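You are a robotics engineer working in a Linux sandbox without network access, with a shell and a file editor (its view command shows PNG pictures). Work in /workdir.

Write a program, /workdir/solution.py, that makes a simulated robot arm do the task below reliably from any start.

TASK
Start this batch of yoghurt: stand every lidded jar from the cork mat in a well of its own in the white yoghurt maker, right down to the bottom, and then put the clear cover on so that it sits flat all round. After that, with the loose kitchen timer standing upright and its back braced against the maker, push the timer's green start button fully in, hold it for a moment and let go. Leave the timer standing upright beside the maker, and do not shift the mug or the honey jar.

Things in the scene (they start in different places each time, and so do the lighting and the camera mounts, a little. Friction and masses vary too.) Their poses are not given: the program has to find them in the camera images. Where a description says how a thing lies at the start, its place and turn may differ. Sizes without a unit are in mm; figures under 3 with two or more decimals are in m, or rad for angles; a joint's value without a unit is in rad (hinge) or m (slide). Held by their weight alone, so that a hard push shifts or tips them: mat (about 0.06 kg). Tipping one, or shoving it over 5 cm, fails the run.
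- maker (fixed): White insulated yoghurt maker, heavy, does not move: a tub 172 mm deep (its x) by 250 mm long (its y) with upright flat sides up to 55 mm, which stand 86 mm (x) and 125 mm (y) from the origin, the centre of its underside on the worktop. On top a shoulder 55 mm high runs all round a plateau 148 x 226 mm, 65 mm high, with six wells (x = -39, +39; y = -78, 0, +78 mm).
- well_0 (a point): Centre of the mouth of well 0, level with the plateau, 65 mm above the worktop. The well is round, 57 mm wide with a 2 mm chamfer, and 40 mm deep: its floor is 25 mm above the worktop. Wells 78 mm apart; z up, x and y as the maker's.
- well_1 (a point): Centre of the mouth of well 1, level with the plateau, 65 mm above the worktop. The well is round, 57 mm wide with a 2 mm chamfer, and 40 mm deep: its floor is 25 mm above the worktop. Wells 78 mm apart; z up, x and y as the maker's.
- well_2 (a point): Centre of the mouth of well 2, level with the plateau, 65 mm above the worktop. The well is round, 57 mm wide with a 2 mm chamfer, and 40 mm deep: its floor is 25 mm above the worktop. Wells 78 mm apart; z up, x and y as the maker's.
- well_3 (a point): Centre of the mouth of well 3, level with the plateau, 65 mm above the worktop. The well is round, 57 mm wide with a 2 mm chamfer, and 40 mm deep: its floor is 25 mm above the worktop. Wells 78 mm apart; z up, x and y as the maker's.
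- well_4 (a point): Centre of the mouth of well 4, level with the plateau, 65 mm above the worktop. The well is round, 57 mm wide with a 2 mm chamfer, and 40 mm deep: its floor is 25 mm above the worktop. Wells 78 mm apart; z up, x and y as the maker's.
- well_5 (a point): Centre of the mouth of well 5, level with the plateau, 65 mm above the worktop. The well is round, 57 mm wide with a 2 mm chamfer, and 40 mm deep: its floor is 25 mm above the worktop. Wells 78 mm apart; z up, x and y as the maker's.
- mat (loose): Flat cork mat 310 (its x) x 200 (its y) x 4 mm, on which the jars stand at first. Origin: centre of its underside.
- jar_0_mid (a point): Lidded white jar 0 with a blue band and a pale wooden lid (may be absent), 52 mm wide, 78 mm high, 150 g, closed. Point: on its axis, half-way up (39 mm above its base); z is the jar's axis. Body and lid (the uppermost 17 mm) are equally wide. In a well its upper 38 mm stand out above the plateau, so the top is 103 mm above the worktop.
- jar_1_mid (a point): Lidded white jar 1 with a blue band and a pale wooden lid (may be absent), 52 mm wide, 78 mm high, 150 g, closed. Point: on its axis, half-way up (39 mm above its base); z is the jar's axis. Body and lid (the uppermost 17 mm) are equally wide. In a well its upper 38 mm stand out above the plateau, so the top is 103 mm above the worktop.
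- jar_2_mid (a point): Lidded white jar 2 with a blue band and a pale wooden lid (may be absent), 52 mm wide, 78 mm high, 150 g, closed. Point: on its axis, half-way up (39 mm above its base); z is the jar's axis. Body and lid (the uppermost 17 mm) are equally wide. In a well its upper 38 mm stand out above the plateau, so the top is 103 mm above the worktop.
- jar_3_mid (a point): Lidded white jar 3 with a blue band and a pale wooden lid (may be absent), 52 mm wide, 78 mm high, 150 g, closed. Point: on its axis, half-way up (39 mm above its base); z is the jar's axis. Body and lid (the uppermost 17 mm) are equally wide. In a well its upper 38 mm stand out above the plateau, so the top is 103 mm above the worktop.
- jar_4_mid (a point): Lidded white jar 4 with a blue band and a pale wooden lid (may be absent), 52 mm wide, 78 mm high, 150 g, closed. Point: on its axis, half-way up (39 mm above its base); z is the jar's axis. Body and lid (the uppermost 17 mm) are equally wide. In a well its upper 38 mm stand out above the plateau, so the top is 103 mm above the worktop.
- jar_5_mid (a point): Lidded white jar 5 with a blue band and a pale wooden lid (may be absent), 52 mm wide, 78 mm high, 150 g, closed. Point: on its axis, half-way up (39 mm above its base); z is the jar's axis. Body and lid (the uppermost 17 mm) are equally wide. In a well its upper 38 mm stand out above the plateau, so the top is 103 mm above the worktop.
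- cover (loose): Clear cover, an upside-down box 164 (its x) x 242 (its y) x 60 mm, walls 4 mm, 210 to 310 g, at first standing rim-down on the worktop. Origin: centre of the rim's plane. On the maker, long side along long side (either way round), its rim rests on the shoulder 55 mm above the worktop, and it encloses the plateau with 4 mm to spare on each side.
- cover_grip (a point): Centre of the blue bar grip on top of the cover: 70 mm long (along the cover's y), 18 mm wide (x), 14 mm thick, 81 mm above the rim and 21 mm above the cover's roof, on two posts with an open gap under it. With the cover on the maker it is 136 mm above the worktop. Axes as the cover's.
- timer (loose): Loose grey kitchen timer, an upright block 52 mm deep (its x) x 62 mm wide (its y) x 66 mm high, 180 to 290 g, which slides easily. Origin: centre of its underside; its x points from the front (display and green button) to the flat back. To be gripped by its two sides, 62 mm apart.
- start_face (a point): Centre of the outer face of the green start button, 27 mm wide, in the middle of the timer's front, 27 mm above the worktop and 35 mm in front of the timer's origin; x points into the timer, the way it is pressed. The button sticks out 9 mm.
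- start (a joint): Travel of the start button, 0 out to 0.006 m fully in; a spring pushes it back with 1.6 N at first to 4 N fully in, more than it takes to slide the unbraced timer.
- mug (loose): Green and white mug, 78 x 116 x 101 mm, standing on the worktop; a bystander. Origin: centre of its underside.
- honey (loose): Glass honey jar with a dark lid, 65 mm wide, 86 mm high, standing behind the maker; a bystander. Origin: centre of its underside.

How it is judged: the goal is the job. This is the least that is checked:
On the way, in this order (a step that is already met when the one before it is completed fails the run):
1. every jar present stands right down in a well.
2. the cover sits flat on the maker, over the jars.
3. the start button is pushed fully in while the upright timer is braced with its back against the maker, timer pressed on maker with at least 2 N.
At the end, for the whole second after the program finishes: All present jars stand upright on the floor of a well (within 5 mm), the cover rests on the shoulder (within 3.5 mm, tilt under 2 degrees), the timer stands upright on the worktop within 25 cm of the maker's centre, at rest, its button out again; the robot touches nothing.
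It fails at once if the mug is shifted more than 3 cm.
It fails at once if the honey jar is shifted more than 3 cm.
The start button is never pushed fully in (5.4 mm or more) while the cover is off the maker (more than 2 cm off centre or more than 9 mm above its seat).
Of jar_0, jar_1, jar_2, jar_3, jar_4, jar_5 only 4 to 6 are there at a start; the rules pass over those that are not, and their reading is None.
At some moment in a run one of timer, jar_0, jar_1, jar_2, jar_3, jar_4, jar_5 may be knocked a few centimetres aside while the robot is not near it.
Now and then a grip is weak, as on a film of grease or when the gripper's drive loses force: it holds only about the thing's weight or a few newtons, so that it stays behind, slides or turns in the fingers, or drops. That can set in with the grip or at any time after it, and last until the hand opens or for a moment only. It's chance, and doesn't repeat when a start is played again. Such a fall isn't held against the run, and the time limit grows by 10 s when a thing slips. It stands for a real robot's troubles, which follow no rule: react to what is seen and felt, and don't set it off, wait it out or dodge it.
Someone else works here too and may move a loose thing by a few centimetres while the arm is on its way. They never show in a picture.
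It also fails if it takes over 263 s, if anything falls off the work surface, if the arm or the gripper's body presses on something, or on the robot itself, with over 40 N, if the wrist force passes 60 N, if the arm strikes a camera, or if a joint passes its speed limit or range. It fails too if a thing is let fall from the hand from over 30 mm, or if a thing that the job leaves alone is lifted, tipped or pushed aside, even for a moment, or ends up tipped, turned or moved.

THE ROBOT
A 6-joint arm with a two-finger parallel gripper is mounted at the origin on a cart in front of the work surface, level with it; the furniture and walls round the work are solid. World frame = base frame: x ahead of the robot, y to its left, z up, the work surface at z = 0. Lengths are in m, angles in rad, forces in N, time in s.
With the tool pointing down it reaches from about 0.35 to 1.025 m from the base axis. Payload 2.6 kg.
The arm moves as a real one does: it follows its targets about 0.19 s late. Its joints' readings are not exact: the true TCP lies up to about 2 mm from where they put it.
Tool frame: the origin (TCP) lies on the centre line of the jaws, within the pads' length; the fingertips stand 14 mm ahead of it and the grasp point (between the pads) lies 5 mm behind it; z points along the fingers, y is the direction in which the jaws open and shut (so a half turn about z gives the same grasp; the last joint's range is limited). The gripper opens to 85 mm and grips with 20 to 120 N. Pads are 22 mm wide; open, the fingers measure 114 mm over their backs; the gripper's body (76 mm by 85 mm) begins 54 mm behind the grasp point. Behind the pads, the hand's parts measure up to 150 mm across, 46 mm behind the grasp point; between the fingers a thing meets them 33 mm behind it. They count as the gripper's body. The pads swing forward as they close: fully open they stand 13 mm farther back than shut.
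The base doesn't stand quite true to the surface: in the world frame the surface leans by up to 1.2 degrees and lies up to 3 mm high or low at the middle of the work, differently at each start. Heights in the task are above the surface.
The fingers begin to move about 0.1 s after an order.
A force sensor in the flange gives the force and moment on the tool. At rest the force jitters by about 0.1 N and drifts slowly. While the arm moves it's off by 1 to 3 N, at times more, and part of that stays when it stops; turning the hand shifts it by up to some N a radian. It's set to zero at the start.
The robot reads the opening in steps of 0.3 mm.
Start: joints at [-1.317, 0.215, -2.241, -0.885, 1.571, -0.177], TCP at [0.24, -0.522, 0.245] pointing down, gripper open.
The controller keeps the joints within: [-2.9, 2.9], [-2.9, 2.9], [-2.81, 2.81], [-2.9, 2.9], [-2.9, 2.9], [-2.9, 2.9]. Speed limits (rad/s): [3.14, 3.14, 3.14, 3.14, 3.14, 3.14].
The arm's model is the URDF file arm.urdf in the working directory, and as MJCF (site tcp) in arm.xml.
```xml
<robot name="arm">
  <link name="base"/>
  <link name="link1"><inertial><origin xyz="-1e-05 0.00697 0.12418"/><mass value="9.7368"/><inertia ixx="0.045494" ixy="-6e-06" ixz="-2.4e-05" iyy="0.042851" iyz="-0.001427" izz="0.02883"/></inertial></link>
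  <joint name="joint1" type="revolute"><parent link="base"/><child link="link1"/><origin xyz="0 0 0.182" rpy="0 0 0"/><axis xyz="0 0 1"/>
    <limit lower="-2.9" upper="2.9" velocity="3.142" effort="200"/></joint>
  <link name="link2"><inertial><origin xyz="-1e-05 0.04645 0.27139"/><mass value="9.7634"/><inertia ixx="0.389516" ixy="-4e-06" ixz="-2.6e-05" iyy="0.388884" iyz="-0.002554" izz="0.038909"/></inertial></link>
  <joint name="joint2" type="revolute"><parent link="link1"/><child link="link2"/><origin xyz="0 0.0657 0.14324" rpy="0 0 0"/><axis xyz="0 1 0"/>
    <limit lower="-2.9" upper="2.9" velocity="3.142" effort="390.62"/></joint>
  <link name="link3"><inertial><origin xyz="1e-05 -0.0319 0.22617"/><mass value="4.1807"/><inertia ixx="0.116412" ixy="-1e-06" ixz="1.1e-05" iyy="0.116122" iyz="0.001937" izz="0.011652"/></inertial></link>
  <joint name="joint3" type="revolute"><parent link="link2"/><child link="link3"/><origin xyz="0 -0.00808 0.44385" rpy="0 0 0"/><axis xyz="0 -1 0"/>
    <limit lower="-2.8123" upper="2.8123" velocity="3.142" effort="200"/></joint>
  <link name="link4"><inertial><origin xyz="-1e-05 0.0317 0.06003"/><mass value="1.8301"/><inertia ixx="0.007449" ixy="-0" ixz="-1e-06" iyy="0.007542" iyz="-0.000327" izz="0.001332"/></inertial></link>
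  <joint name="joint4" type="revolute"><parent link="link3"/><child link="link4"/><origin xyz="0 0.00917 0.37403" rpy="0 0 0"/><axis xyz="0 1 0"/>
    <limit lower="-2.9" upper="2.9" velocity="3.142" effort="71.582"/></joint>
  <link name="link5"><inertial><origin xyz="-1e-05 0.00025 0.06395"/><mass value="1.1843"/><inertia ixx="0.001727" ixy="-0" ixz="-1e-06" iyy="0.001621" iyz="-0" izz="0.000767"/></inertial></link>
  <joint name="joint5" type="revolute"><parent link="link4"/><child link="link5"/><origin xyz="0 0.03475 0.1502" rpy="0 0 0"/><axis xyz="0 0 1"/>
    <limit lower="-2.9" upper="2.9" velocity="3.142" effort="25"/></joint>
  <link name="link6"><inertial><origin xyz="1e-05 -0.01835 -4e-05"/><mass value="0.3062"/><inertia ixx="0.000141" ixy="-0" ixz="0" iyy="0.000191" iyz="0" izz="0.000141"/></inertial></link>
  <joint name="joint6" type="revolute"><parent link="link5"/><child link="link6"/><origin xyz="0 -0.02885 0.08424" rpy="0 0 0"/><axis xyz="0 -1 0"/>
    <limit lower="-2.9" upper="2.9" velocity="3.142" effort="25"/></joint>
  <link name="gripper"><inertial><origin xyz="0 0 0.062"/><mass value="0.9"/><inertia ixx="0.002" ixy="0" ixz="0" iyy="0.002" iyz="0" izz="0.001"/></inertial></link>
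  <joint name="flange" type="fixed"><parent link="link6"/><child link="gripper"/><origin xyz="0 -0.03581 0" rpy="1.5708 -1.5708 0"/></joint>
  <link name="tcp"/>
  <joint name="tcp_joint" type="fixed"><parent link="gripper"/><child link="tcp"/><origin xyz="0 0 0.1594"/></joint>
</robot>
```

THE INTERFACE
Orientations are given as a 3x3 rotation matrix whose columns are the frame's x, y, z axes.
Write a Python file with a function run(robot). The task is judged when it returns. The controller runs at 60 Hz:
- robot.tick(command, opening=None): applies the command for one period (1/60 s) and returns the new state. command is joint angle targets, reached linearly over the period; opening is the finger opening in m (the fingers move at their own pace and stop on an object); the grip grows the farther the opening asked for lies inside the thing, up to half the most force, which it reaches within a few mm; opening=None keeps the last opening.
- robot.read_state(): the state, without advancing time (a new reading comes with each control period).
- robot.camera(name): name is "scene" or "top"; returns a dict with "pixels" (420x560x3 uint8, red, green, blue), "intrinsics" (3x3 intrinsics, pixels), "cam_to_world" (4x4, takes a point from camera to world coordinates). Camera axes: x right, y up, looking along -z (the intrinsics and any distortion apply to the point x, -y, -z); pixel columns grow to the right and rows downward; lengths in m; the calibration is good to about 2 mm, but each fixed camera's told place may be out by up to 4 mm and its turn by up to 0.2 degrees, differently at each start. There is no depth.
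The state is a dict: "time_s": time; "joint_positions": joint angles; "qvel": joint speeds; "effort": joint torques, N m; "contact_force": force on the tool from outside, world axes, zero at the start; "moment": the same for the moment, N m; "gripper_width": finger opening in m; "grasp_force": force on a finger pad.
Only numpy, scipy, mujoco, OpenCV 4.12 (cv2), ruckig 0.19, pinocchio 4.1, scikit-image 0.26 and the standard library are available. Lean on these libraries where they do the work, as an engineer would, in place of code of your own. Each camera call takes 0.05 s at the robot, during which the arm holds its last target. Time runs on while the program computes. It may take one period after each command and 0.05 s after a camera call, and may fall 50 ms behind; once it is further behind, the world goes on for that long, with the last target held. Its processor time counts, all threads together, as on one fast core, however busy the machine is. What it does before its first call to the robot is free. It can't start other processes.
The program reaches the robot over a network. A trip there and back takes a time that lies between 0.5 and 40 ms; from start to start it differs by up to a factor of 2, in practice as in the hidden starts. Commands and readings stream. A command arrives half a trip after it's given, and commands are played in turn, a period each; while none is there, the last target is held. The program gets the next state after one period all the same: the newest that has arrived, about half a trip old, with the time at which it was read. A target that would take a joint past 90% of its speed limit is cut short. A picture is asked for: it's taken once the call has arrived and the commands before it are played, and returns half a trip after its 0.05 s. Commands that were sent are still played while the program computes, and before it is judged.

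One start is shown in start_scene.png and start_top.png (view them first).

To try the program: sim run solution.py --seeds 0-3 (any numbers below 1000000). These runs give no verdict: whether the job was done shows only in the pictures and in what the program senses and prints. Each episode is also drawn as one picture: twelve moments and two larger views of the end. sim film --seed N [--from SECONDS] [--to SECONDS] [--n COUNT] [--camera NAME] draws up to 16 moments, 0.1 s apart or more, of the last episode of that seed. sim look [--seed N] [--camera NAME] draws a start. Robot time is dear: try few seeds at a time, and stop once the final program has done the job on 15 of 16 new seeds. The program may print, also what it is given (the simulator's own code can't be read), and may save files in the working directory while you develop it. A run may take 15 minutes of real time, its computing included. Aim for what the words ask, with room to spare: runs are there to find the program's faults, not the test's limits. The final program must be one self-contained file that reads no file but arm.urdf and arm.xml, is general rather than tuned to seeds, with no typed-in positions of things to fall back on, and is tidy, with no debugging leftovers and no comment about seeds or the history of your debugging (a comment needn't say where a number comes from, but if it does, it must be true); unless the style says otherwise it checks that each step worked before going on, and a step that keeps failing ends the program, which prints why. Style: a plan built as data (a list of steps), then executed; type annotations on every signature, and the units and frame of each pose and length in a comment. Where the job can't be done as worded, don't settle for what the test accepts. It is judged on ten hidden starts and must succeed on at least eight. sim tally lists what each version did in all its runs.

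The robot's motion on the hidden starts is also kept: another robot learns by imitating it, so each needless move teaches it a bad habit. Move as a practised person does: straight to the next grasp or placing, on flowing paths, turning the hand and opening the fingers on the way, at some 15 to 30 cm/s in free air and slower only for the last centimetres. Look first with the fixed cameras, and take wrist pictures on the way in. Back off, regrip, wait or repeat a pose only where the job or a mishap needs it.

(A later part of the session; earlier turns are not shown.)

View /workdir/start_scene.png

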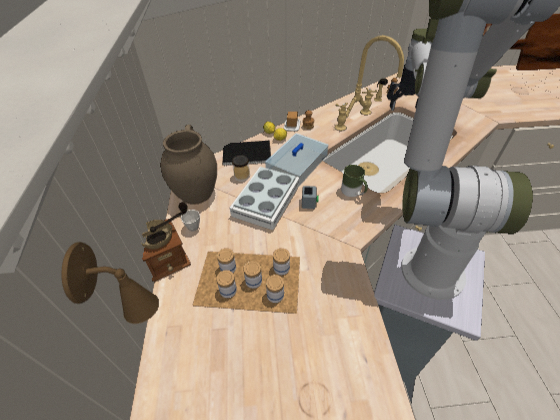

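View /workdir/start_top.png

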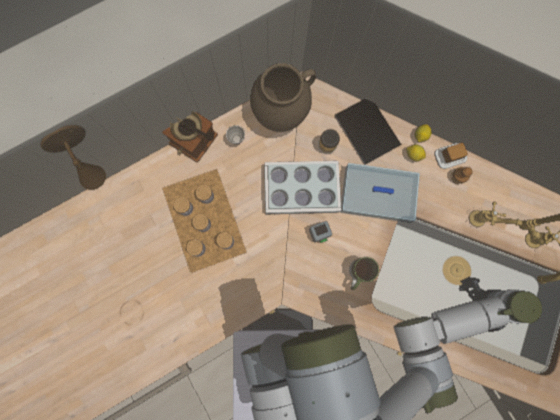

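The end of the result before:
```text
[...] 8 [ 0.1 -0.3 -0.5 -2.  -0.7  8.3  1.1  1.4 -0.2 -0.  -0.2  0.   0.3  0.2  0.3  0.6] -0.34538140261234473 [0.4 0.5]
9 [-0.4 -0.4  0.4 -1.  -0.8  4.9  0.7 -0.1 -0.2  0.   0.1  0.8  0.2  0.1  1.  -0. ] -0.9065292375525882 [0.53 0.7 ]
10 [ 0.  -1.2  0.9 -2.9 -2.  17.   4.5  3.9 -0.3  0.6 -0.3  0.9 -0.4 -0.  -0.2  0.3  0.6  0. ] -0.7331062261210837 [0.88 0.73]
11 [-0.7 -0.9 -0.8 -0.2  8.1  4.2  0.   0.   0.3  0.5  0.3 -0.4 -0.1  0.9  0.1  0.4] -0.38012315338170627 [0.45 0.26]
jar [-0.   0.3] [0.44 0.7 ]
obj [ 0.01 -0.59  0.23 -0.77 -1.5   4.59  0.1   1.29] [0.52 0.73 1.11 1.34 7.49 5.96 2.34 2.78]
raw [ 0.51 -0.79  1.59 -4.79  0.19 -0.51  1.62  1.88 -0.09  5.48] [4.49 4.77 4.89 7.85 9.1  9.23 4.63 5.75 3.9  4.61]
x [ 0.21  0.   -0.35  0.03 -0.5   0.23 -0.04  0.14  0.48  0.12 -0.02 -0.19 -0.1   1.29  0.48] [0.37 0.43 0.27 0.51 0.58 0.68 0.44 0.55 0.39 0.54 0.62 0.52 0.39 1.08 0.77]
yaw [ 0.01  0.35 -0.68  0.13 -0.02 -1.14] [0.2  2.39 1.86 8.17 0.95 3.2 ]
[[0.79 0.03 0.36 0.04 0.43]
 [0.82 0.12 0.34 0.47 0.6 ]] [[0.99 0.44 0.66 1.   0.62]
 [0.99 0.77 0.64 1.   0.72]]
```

```bash
cd /workdir; cat > dev/t5.py <<'E'
import sys,pickle,time; sys.path.insert(0,'dev')
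from vis import *
np.set_printoptions(precision=2,suppress=True,linewidth=200)
Z=[]
for s in range(40):
    top,sc=V=views_of(pickle.load(open(f'data/s{s}.pkl','rb')))
    m,_=find_maker(top)
    Z.append([fit([v],fit([v],m,maker_edges,(0,1,3))[0],maker_edges,(0,1,2,3),(1.5,1.5,1.5))[0][2]*1e3 for v in V])
print('maker z from scale',np.mean(Z,0),np.std(Z,0))
rows=[]
for s in (2,13):
    top,sc=V=views_of(pickle.load(open(f'data/s{s}.pkl','rb')))
    c,_=find_cover(top); c=fit([top],c,bar_edges,(0,1,3))[0]; r=[]
    for v,o,half in ((top,(c,cover_all,(0,1,3)),45),(sc,(c,cover_all,(0,1,3)),36),(top,([j for j in find_jars(V,*AREA) if j[2]>.5][0][0],jar_edges,(0,1)),20)):
        p=fit([v],o[0],bar_edges if o[1] is cover_all else o[1],o[2],(4,3,2,1.5,1.5))[0]; u0=v.project(p[:3]+.04*UP).astype(int)-half; k=630/(2*half)
        im=cv2.resize(v.rgb[u0[1]:u0[1]+2*half,u0[0]:u0[0]+2*half,::-1].astype(np.uint8),(630,630),interpolation=cv2.INTER_CUBIC)
        for e in o[1](rot_z(-p[3])@(v.eye-p[:3])):
            for u in (v.project(place(p,e.points))-u0+.5)*k: cv2.circle(im,(int(u[0]),int(u[1])),1,(0,0,255),-1)
        r.append(im)
    rows.append(np.hstack(r))
cv2.imwrite('dev/z.png',np.vstack(rows))
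d=pickle.load(open(f'data/s3.pkl','rb'))
cv2.imwrite('dev/z2.png',np.hstack([cv2.resize(d[n]['pixels'][...,::-1],None,fx=1.75,fy=1.75) for n in ('top','scene')]))
E
python dev/t5.py
```

View /workdir/dev/z.png

View /workdir/dev/z2.png

```text
maker z from scale [-14.73 -13.94] [5.38 6.67]
```

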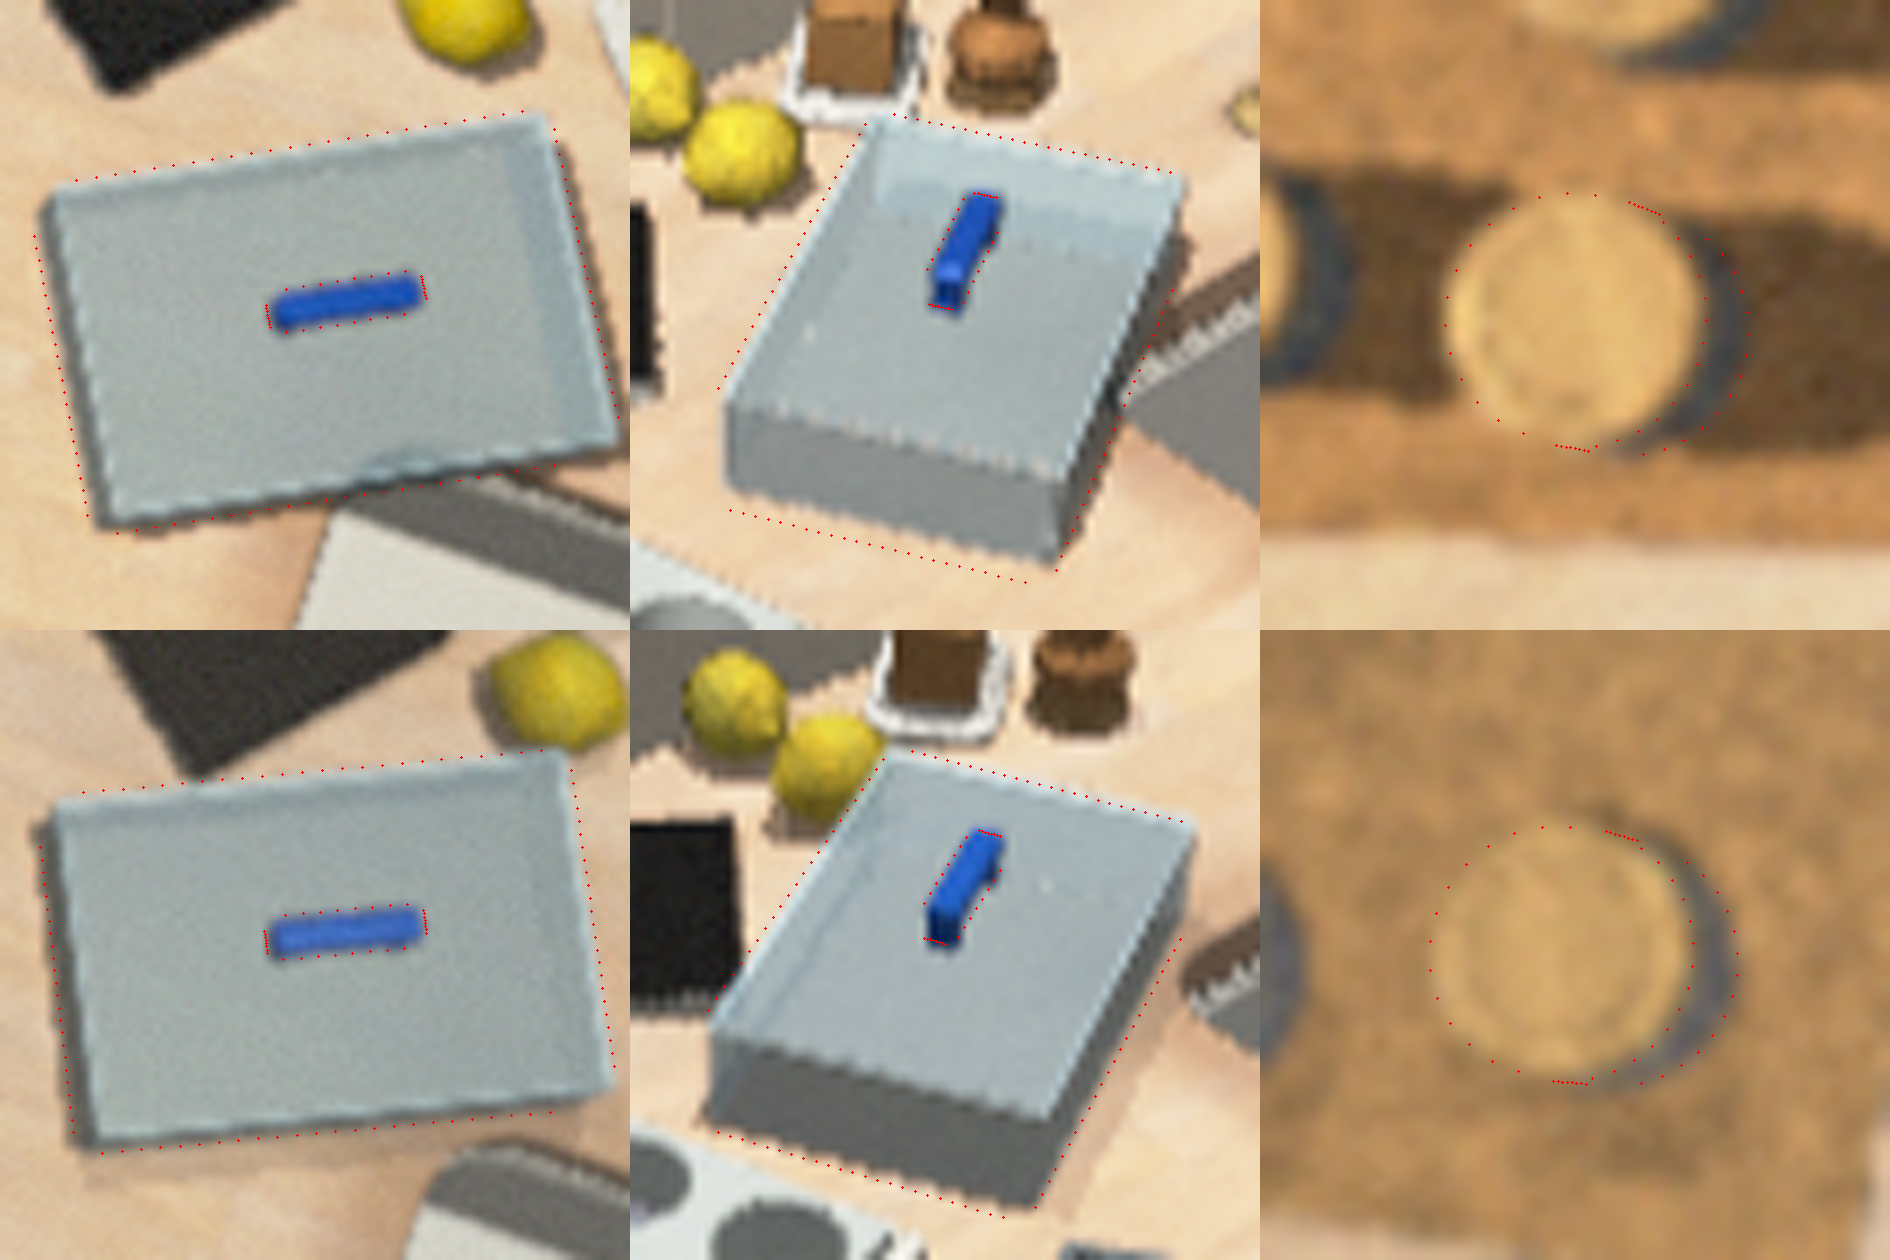

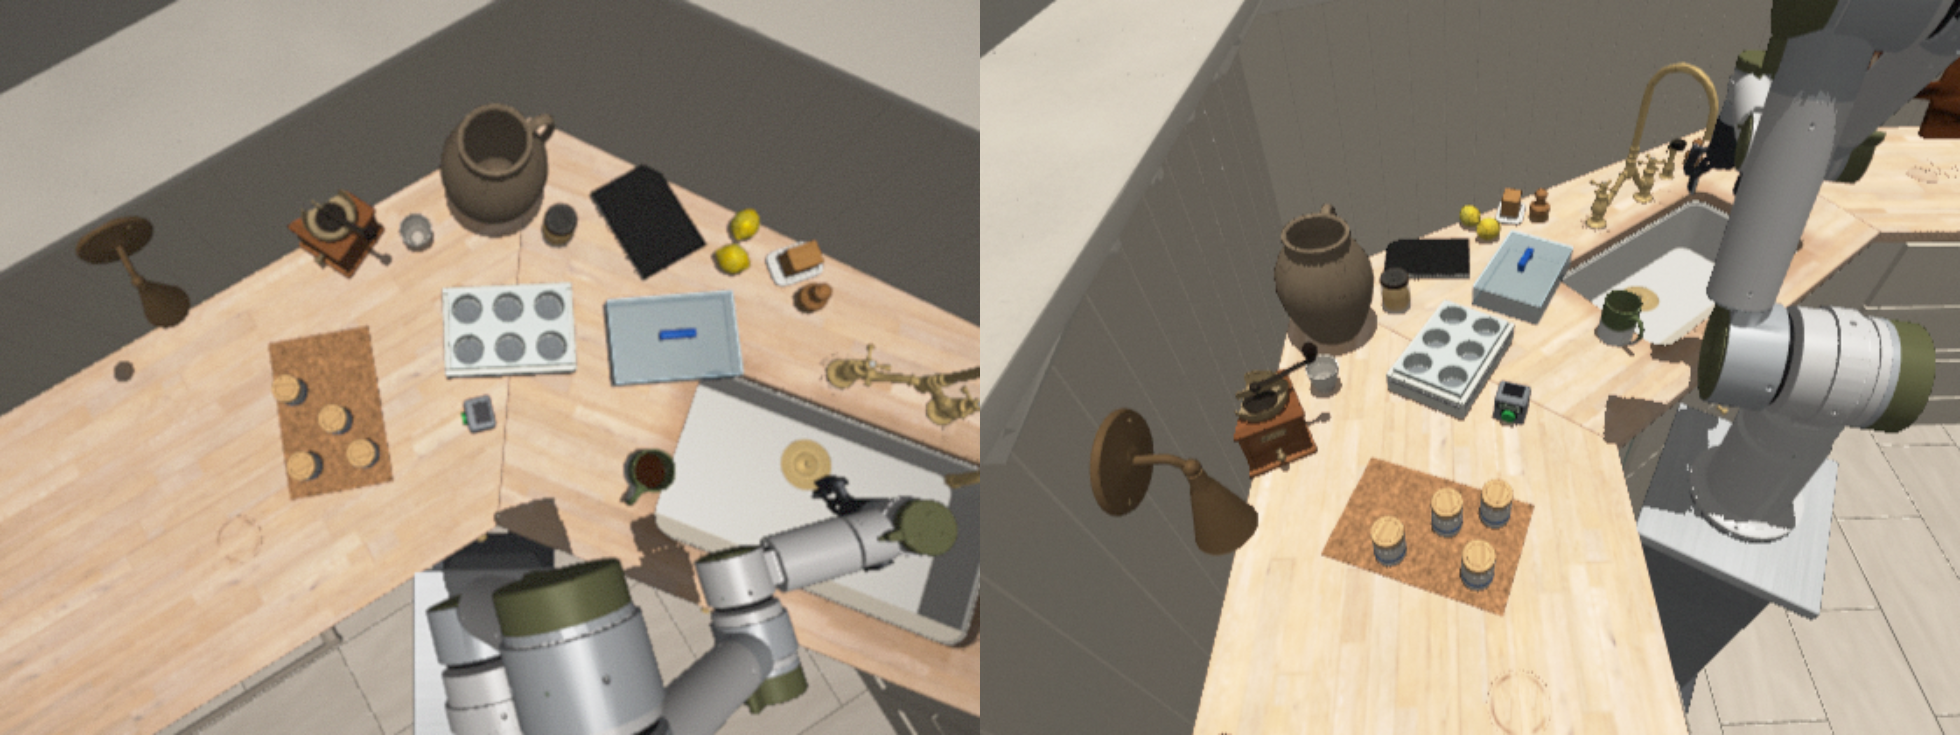

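```bash
cd /workdir; cat > dev/t6.py <<'E'
import sys,pickle,time; sys.path.insert(0,'dev')
from vis import *
np.set_printoptions(precision=3,suppress=True,linewidth=200)
d0=pickle.load(open('data/s3.pkl','rb')); V0=views_of(d0)
L={0:[((5,268),(470,8)),((5,92),(165,4)),((5,408),(290,262)),((700,8),(975,128)),((90,730),(430,552))],1:[((985,455),(1250,12)),((1196,730),(1240,530)),((1620,455),(1684,730))]}
for ci in (0,1):
  for a,b in L[ci]:
    uv=(np.array([a,b],float)-[980*ci,0])/1.75; ks=[]
    v=V0[ci]; n=np.array([uv[1,1]-uv[0,1],uv[0,0]-uv[1,0]]); n/=np.linalg.norm(n)
    p=uv[0]+np.linspace(0,1,200)[:,None]*(uv[1]-uv[0]); off=np.arange(-7,7,.25)
    g=grey(v.pick(p[:,None]+off[None,:,None]*n)); g=np.abs(g[:,8:]-g[:,:-8]); o=off[4:-4]
    w=np.clip(g-.5*g.max(1,keepdims=True),0,None); e=p+((w*o).sum(1)/w.sum(1))[:,None]*n
    x=(e-v.K[:2,2])/v.K[0,0]
    def res(q):
        y=x*(1-q[0]*(x**2).sum(1,keepdims=True)); return (y@[np.cos(q[1]),np.sin(q[1])]-q[2])*v.K[0,0]
    r=least_squares(res,[0,np.arctan2(n[1],n[0]),(x@n).mean()],loss='cauchy',f_scale=.3)
    print(ci,a,r.x,np.median(np.abs(r.fun)), np.sqrt(np.linalg.inv(r.jac.T@r.jac)[0,0])*.3)
for R in (.0285,.029,.0295):
  PAR['well']=R; Z=[]
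  for s in range(20):
    top,sc=V=views_of(pickle.load(open(f'data/s{s}.pkl','rb')))
    m,_=find_maker(top)
    Z.append([fit([v],fit([v],m,maker_edges,(0,1,3))[0],maker_edges,(0,1,2,3),(1.5,1.5,1.5))[0][2]*1e3 for v in V])
  print(R,np.mean(Z,0),np.std(Z,0))
E
python dev/t6.py
```

```text
0 (5, 268) [ 0.001 -2.073  0.401] 0.05416187101807346 0.0035996583046254815
0 (5, 92) [ 0.01  -2.061  0.595] 0.07285130107811419 0.020987245248110745
0 (5, 408) [ 0.012 -2.087  0.242] 0.11440254002527481 0.02036866020886711
0 (700, 8) [ 0.004 -1.15   0.538] 0.06471407186237468 0.008476302197117805
0 (90, 730) [ 0.359 -1.978 -0.207] 1.524990249862391 0.024454378519975877
1 (985, 455) [ 0.003 -2.605  0.615] 1.0774089830290539 0.00607426487270992
1 (1196, 730) [ 0.023 -2.918  0.308] 0.11310521758647651 0.03264324889085902
1 (1620, 455) [-0.004 -0.246  0.213] 0.09679862962203002 0.02620950027617365
0.0285 [-2.213 -7.228] [4.378 6.073]
0.029 [ -7.868 -11.33 ] [4.354 6.067]
0.0295 [-14.42  -16.343] [4.896 6.214]
```

```bash
cd /workdir; cat >> dev/vis.py <<'E'
PAR['well']=.0284
E
cat > dev/mot.py <<'E'
import mujoco, pickle, os, time
DT=1/60
LOG=[];SHOTS=[]
def tool_rotation(yaw,tilt):
    return Rotation.from_euler('ZY',[yaw,np.pi+tilt]).as_matrix()
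class Arm:
    def __init__(s,robot):
        s.robot=robot; s.m=mujoco.MjModel.from_xml_path('arm.xml'); s.d=mujoco.MjData(s.m)
        s.st=robot.read_state(); s.q=s.st['joint_positions'].copy(); p,R=s.fk(s.q)
        s.pose=np.array([*p,np.arctan2(R[1,1],R[0,1])-np.pi/2,0]); s.opening=.085; s.tag=''
    def fk(s,q):
        s.d.qpos[:]=q; mujoco.mj_kinematics(s.m,s.d); return s.d.site_xpos[0].copy(),s.d.site_xmat[0].reshape(3,3).copy()
    def ik(s,p,R,q):
        J=np.zeros((6,6))
        for _ in range(20):
            a,B=s.fk(q); e=np.r_[p-a,Rotation.from_matrix(R@B.T).as_rotvec()]
            if np.abs(e).max()<1e-6: break
            mujoco.mj_comPos(s.m,s.d); mujoco.mj_jacSite(s.m,s.d,J[:3],J[3:],0); q=q+np.linalg.solve(J,e)
        return q
    def tick(s):
        s.q=s.ik(s.pose[:3],tool_rotation(*s.pose[3:]),s.q); s.st=s.robot.tick(s.q,s.opening)
        s.p=s.fk(s.st['joint_positions'])[0]; s.f=s.st['contact_force']
        LOG.append((s.tag,s.st,s.pose.copy(),s.p,s.opening,s.q))
    def wait(s,t):
        for _ in range(round(t/DT)): s.tick()
    def move(s,goal,v=.25,ramp=.4,stop=None):
        a=s.pose.copy(); goal=np.array(goal,float); L=max(np.linalg.norm((goal-a)[:3]),np.abs(goal-a)[3:].max()*.2); T=max(L/v,ramp)
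        def F(t): 
            t=max(t,0); return t-ramp/2 if t>ramp else t/2-ramp/(2*np.pi)*np.sin(np.pi*t/ramp)
        for i in range(int((T+ramp)/DT)+1):
            t=(i+1)*DT; s.pose=a+(goal-a)*(F(t)-F(t-T))/T; s.tick()
            if stop and stop(): return True
    def look(s):
        d={n:s.robot.camera(n) for n in ('top','scene')}; SHOTS.append((s.tag,s.st,d)); return views_of(d)
def dump():
    f=f'data/tmp_{os.getpid()}_{time.time_ns()}.pkl'; pickle.dump((LOG,SHOTS),open(f,'wb')); print('FILE',f)
E
cat > dev/e1.py <<'E'
def run(robot):
  try:
    np.set_printoptions(precision=4,suppress=True)
    A=Arm(robot); V=A.look(); top,sc=V
    m,_=find_maker(top); c,_=find_cover(top); t,_=find_timer(top); c=fit([top],c,bar_edges,(0,1,3))[0]
    J=[j[0] for j in find_jars(V,*AREA) if j[2]>.52]
    print(A.pose)
    def probe(x,y,z):
        A.tag='go'; A.move([x,y,.17,0,0]); A.move([x,y,z+.014+.012,0,0]); A.wait(.5); f0=A.f.copy(); A.tag='probe'
        A.move([x,y,z,0,0],.008,.1,lambda:A.f[2]-f0[2]>3); print('probe',A.p-[0,0,.014+z]); A.wait(.5); A.tag='go'; A.move([x,y,.17,0,0])
    A.opening=0
    probe(.40,-.19,0); probe(m[0],m[1]+.039,.065); probe(.27,.2,0); probe(.25,.62,0)
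    A.opening=.075; j=J[0]; A.tag='pick'
    A.move([*j[:2],.15,0,0]); A.look(); A.move([*j[:2],.062,0,0]); A.wait(.5); A.look(); A.tag='close'
    for w in np.arange(.075,.04,-.0006): A.opening=w; A.tick()
    A.wait(.5); A.look(); A.tag='carry'; A.move([*j[:2],.18,0,0]); m=fit([sc],m,maker_edges,(0,1,3),(4,3,2,1.5))[0]; w=place(m,np.array([[-.039,0,0]]))[0]
    A.move([*w[:2],.18,0,0]); A.move([*w[:2],.14,0,0]); A.wait(.4); A.look()
    for dx,dy in ((.008,0),(0,.008),(0,0)):
        A.move([w[0]+dx,w[1]+dy,.135,0,0]); A.wait(.3); f0=A.f.copy(); A.tag=f'ins{dx}{dy}'
        A.move([w[0]+dx,w[1]+dy,.07,0,0],.015,.1,lambda:np.linalg.norm(A.f-f0)>5); A.wait(.5); print('ins',A.p,A.f-f0)
        if A.p[2]<.1: break
        A.tag='go';A.move([w[0]+dx,w[1]+dy,.135,0,0])
    A.tag='open'; A.opening=.064; A.wait(.5); A.move([*A.pose[:2],.18,0,0]); A.look()
  finally: dump()
E
cat > dev/go.sh <<'E'
# usage: go.sh program seeds prefix
sim run $1 --seeds $2 > dev/out.txt; awk -v p=$3 '/^seed/{s=$2; sub(":","",s)} /FILE/{print "mv " $2 " data/" p s ".pkl"}' dev/out.txt | sh; grep -v FILE dev/out.txt
E
cat dev/vis.py dev/mot.py dev/e1.py > dev/x.py; time sh dev/go.sh dev/x.py 0 e1_
```

```text
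seed 0: stopped at 17.94 s: joint 4 passed its speed limit (17.94 s, 0.06 s of it while the program computed)
  peaks (forces smoothed over 0.04 s; joint_speed as a share of its limit): {'wrist_N': 46.4, 'joint_speed': 1.24}
  printed:
    [ 0.2392 -0.5183  0.2386 -4.2814  0.    ]
    probe [ 0.4001 -0.19   -0.0005]
    probe [0.6606 0.0015 0.0025]
seed 0 drawn, picture: /workdir/pics/film_43_0.png
1 run

real	0m29.954s
user	0m0.046s
sys	0m0.011s
```

```bash
cd /workdir; ls data | grep -v '^s'; cat dev/out.txt | tail -3
```

View /workdir/pics/film_43_0.png

```text
e1_0.pkl
    FILE data/tmp_1678_1799215187207762806.pkl
seed 0 drawn, picture: /workdir/pics/film_43_0.png
1 run
```

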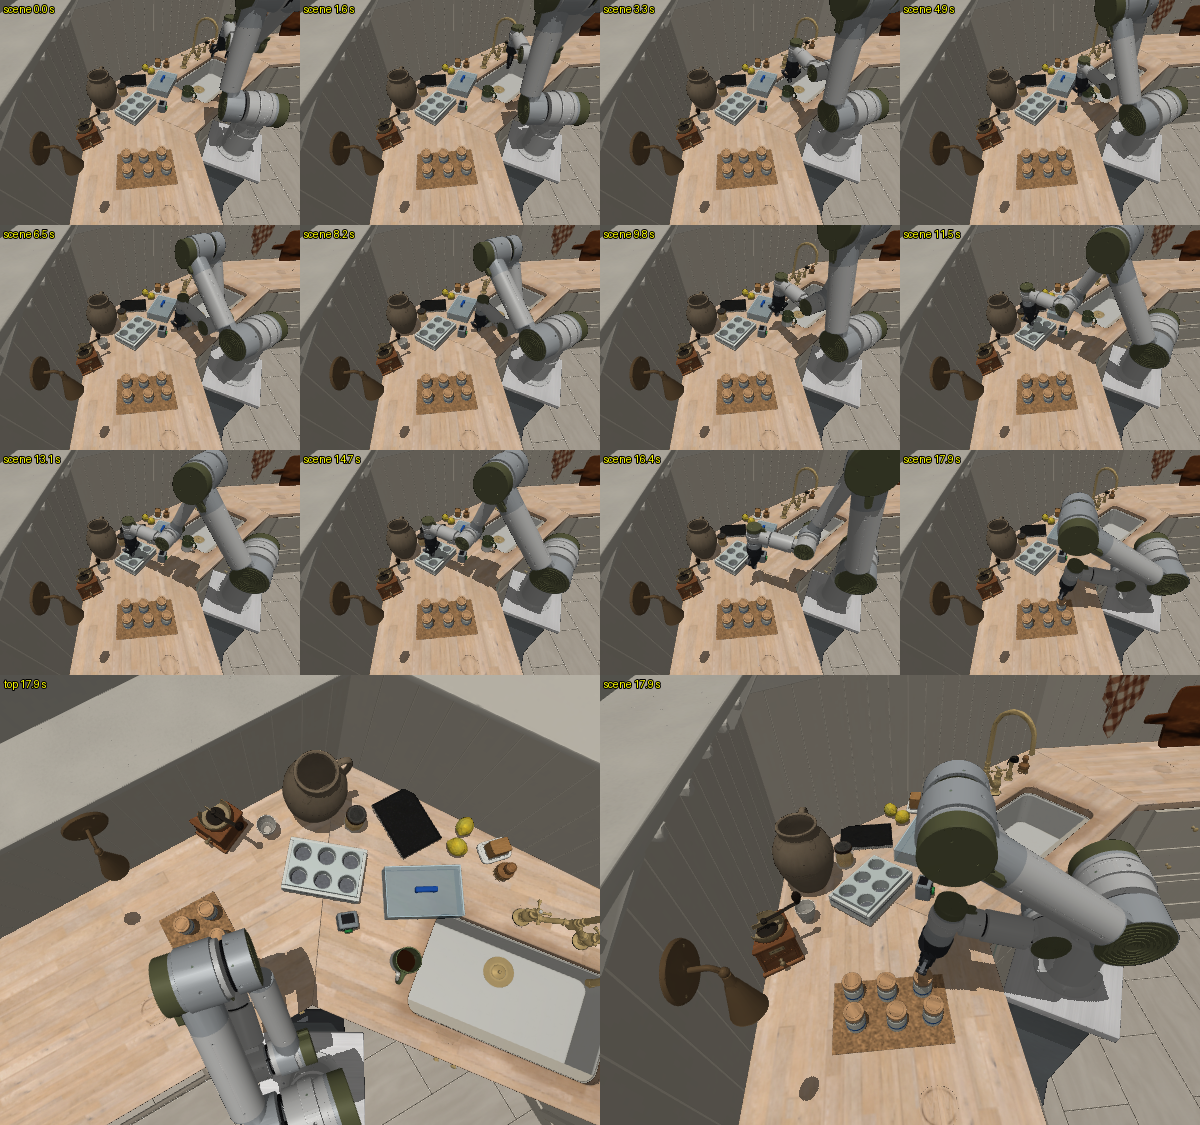

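```bash
cd /workdir; cat > dev/plot.py <<'E'
import cv2,numpy as np
def plot(panels,fn='dev/z.png',W=1800,H=260):
    ims=[]
    for title,t,Y in panels:
        Y=np.asarray(Y,float).reshape(len(t),-1); im=np.full((H,W,3),255,np.uint8); lo,hi=Y.min(),Y.max()+1e-9
        X=60+(np.asarray(t)-t[0])/(t[-1]-t[0])*(W-70)
        for k in np.linspace(lo,hi,5):
            y=int(H-20-(k-lo)/(hi-lo)*(H-40)); cv2.line(im,(60,y),(W,y),(220,)*3); cv2.putText(im,'%.3g'%k,(0,y),0,.45,(0,0,0))
        for k in np.linspace(0,len(t)-1,13).astype(int): cv2.putText(im,'%.1f'%t[k],(int(X[k])-15,H-3),0,.45,(0,0,0)); cv2.line(im,(int(X[k]),20),(int(X[k]),H-20),(235,)*3)
        for y,c in zip(Y.T,[(0,0,255),(0,160,0),(255,0,0),(0,0,0),(200,0,200),(0,180,200)]):
            cv2.polylines(im,[np.c_[X,H-20-(y-lo)/(hi-lo)*(H-40)].astype(np.int32)],False,c,1,cv2.LINE_AA)
        cv2.putText(im,title,(70,15),0,.5,(0,0,0)); ims.append(im)
    cv2.imwrite(fn,np.vstack(ims))
E
cat > dev/a1.py <<'E'
import pickle,numpy as np,sys; sys.path.insert(0,'dev')
from plot import plot
from scipy.optimize import least_squares
from scipy.signal import lfilter
np.set_printoptions(precision=3,suppress=True,linewidth=200)
L,S=pickle.load(open(sys.argv[1],'rb')); L=L[:-40]
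t=np.array([l[1]['time_s'] for l in L]); c=np.array([l[2] for l in L]); p=np.array([l[3] for l in L]); f=np.array([l[1]['contact_force'] for l in L]); M=np.array([l[1]['moment'] for l in L])
qc=np.array([l[5] for l in L]); q=np.array([l[1]['joint_positions'] for l in L])
n=np.arange(len(t))
def mod(x,u):
    u=np.interp(n-x[0]*60,n,u); u0=u[0]; u=u-u0
    for tau in x[1:]: a=np.exp(-1/60/tau); u=lfilter([1-a],[1,-a],u)
    return u+u0
for j in range(6):
    r=least_squares(lambda x:mod(x,qc[:,j])-q[:,j],[.05,.08,.04],bounds=(1e-3,1)); print(j,r.x,np.abs(r.fun).max(),r.fun.std())
print(qc[200],c[200])
plot([('err mm',t,np.clip(1e3*(p-c[:,:3]),-5,5)),('z',t,np.c_[c[:,2],p[:,2]]),('F',t,np.clip(f,-6,12)),('M',t,np.clip(M,-.5,.5)),('w',t,[l[1]['gripper_width'] for l in L])])
i=[k for k in range(1,len(L)) if L[k-1][0]=='probe' and L[k][0]!='probe'][0]-30
for k in range(i-10,i+30,2): print(round(t[k],3),c[k,2]*1e3,p[k,2]*1e3,f[k])
E
python dev/a1.py data/e1_0.pkl
```

View /workdir/dev/z.png

```text
0 [0.047 0.136 0.136] 0.04649567819839051 0.013706088404102701
1 [0.069 0.202 0.202] 0.05805035264070918 0.02056776268936137
2 [0.09  0.121 0.121] 0.09261205793855298 0.014261739500676234
3 [0.084 0.282 0.107] 0.05491176358885497 0.020806326891053748
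4 [0.05 0.08 0.04] 0.0008092434529258785 0.00018252679009795271
5 [0.001 0.392 0.001] 0.9242731571280847 0.38345757567259325
[-0.741  0.213 -2.649 -1.291  1.571 -3.538] [ 0.387 -0.216  0.176 -0.344  0.   ]
7.467 10.533333333333328 14.510046330949766 [ -1.605 -18.841  -0.784]
7.5 10.266666666666664 14.243316689049157 [ -1.476 -18.767  -0.563]
7.533 9.999999999999998 13.981866280417144 [ -1.415 -18.354  -0.718]
7.567 9.733333333333327 13.706379208916125 [ -1.418 -18.418  -0.627]
7.6 9.466666666666661 13.472908429040586 [ -2.27  -17.761   1.849]
7.633 9.333333333333329 13.460105051063792 [ -3.251 -17.128   4.321]
7.667 9.333333333333329 13.42465615284083 [ -4.935 -15.867   7.934]
7.7 9.333333333333329 13.388063496145186 [ -6.564 -14.818  12.214]
7.733 9.333333333333329 13.37469203250355 [ -7.581 -13.619  15.252]
7.767 9.333333333333329 13.355098885726695 [ -8.597 -13.15   17.967]
7.8 9.333333333333329 13.343522054098944 [ -9.519 -12.199  20.542]
7.833 9.333333333333329 13.329167981394024 [-10.908 -11.616  23.518]
7.867 9.333333333333329 13.319668524880923 [-11.663 -11.021  25.72 ]
7.9 9.333333333333329 13.308556503223684 [-12.633 -10.245  27.716]
7.933 9.333333333333329 13.29022475042066 [-13.015  -9.721  29.677]
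7.967 9.333333333333329 13.275126586760361 [-14.075  -9.418  31.502]
8.0 9.333333333333329 13.266804593972893 [-14.642  -8.814  33.233]
8.033 9.333333333333329 13.263281030565649 [-15.347  -8.769  34.59 ]
8.067 9.333333333333329 13.257924999222348 [-15.752  -8.105  36.043]
8.1 9.333333333333329 13.244717232387599 [-15.842  -7.443  37.332]
```

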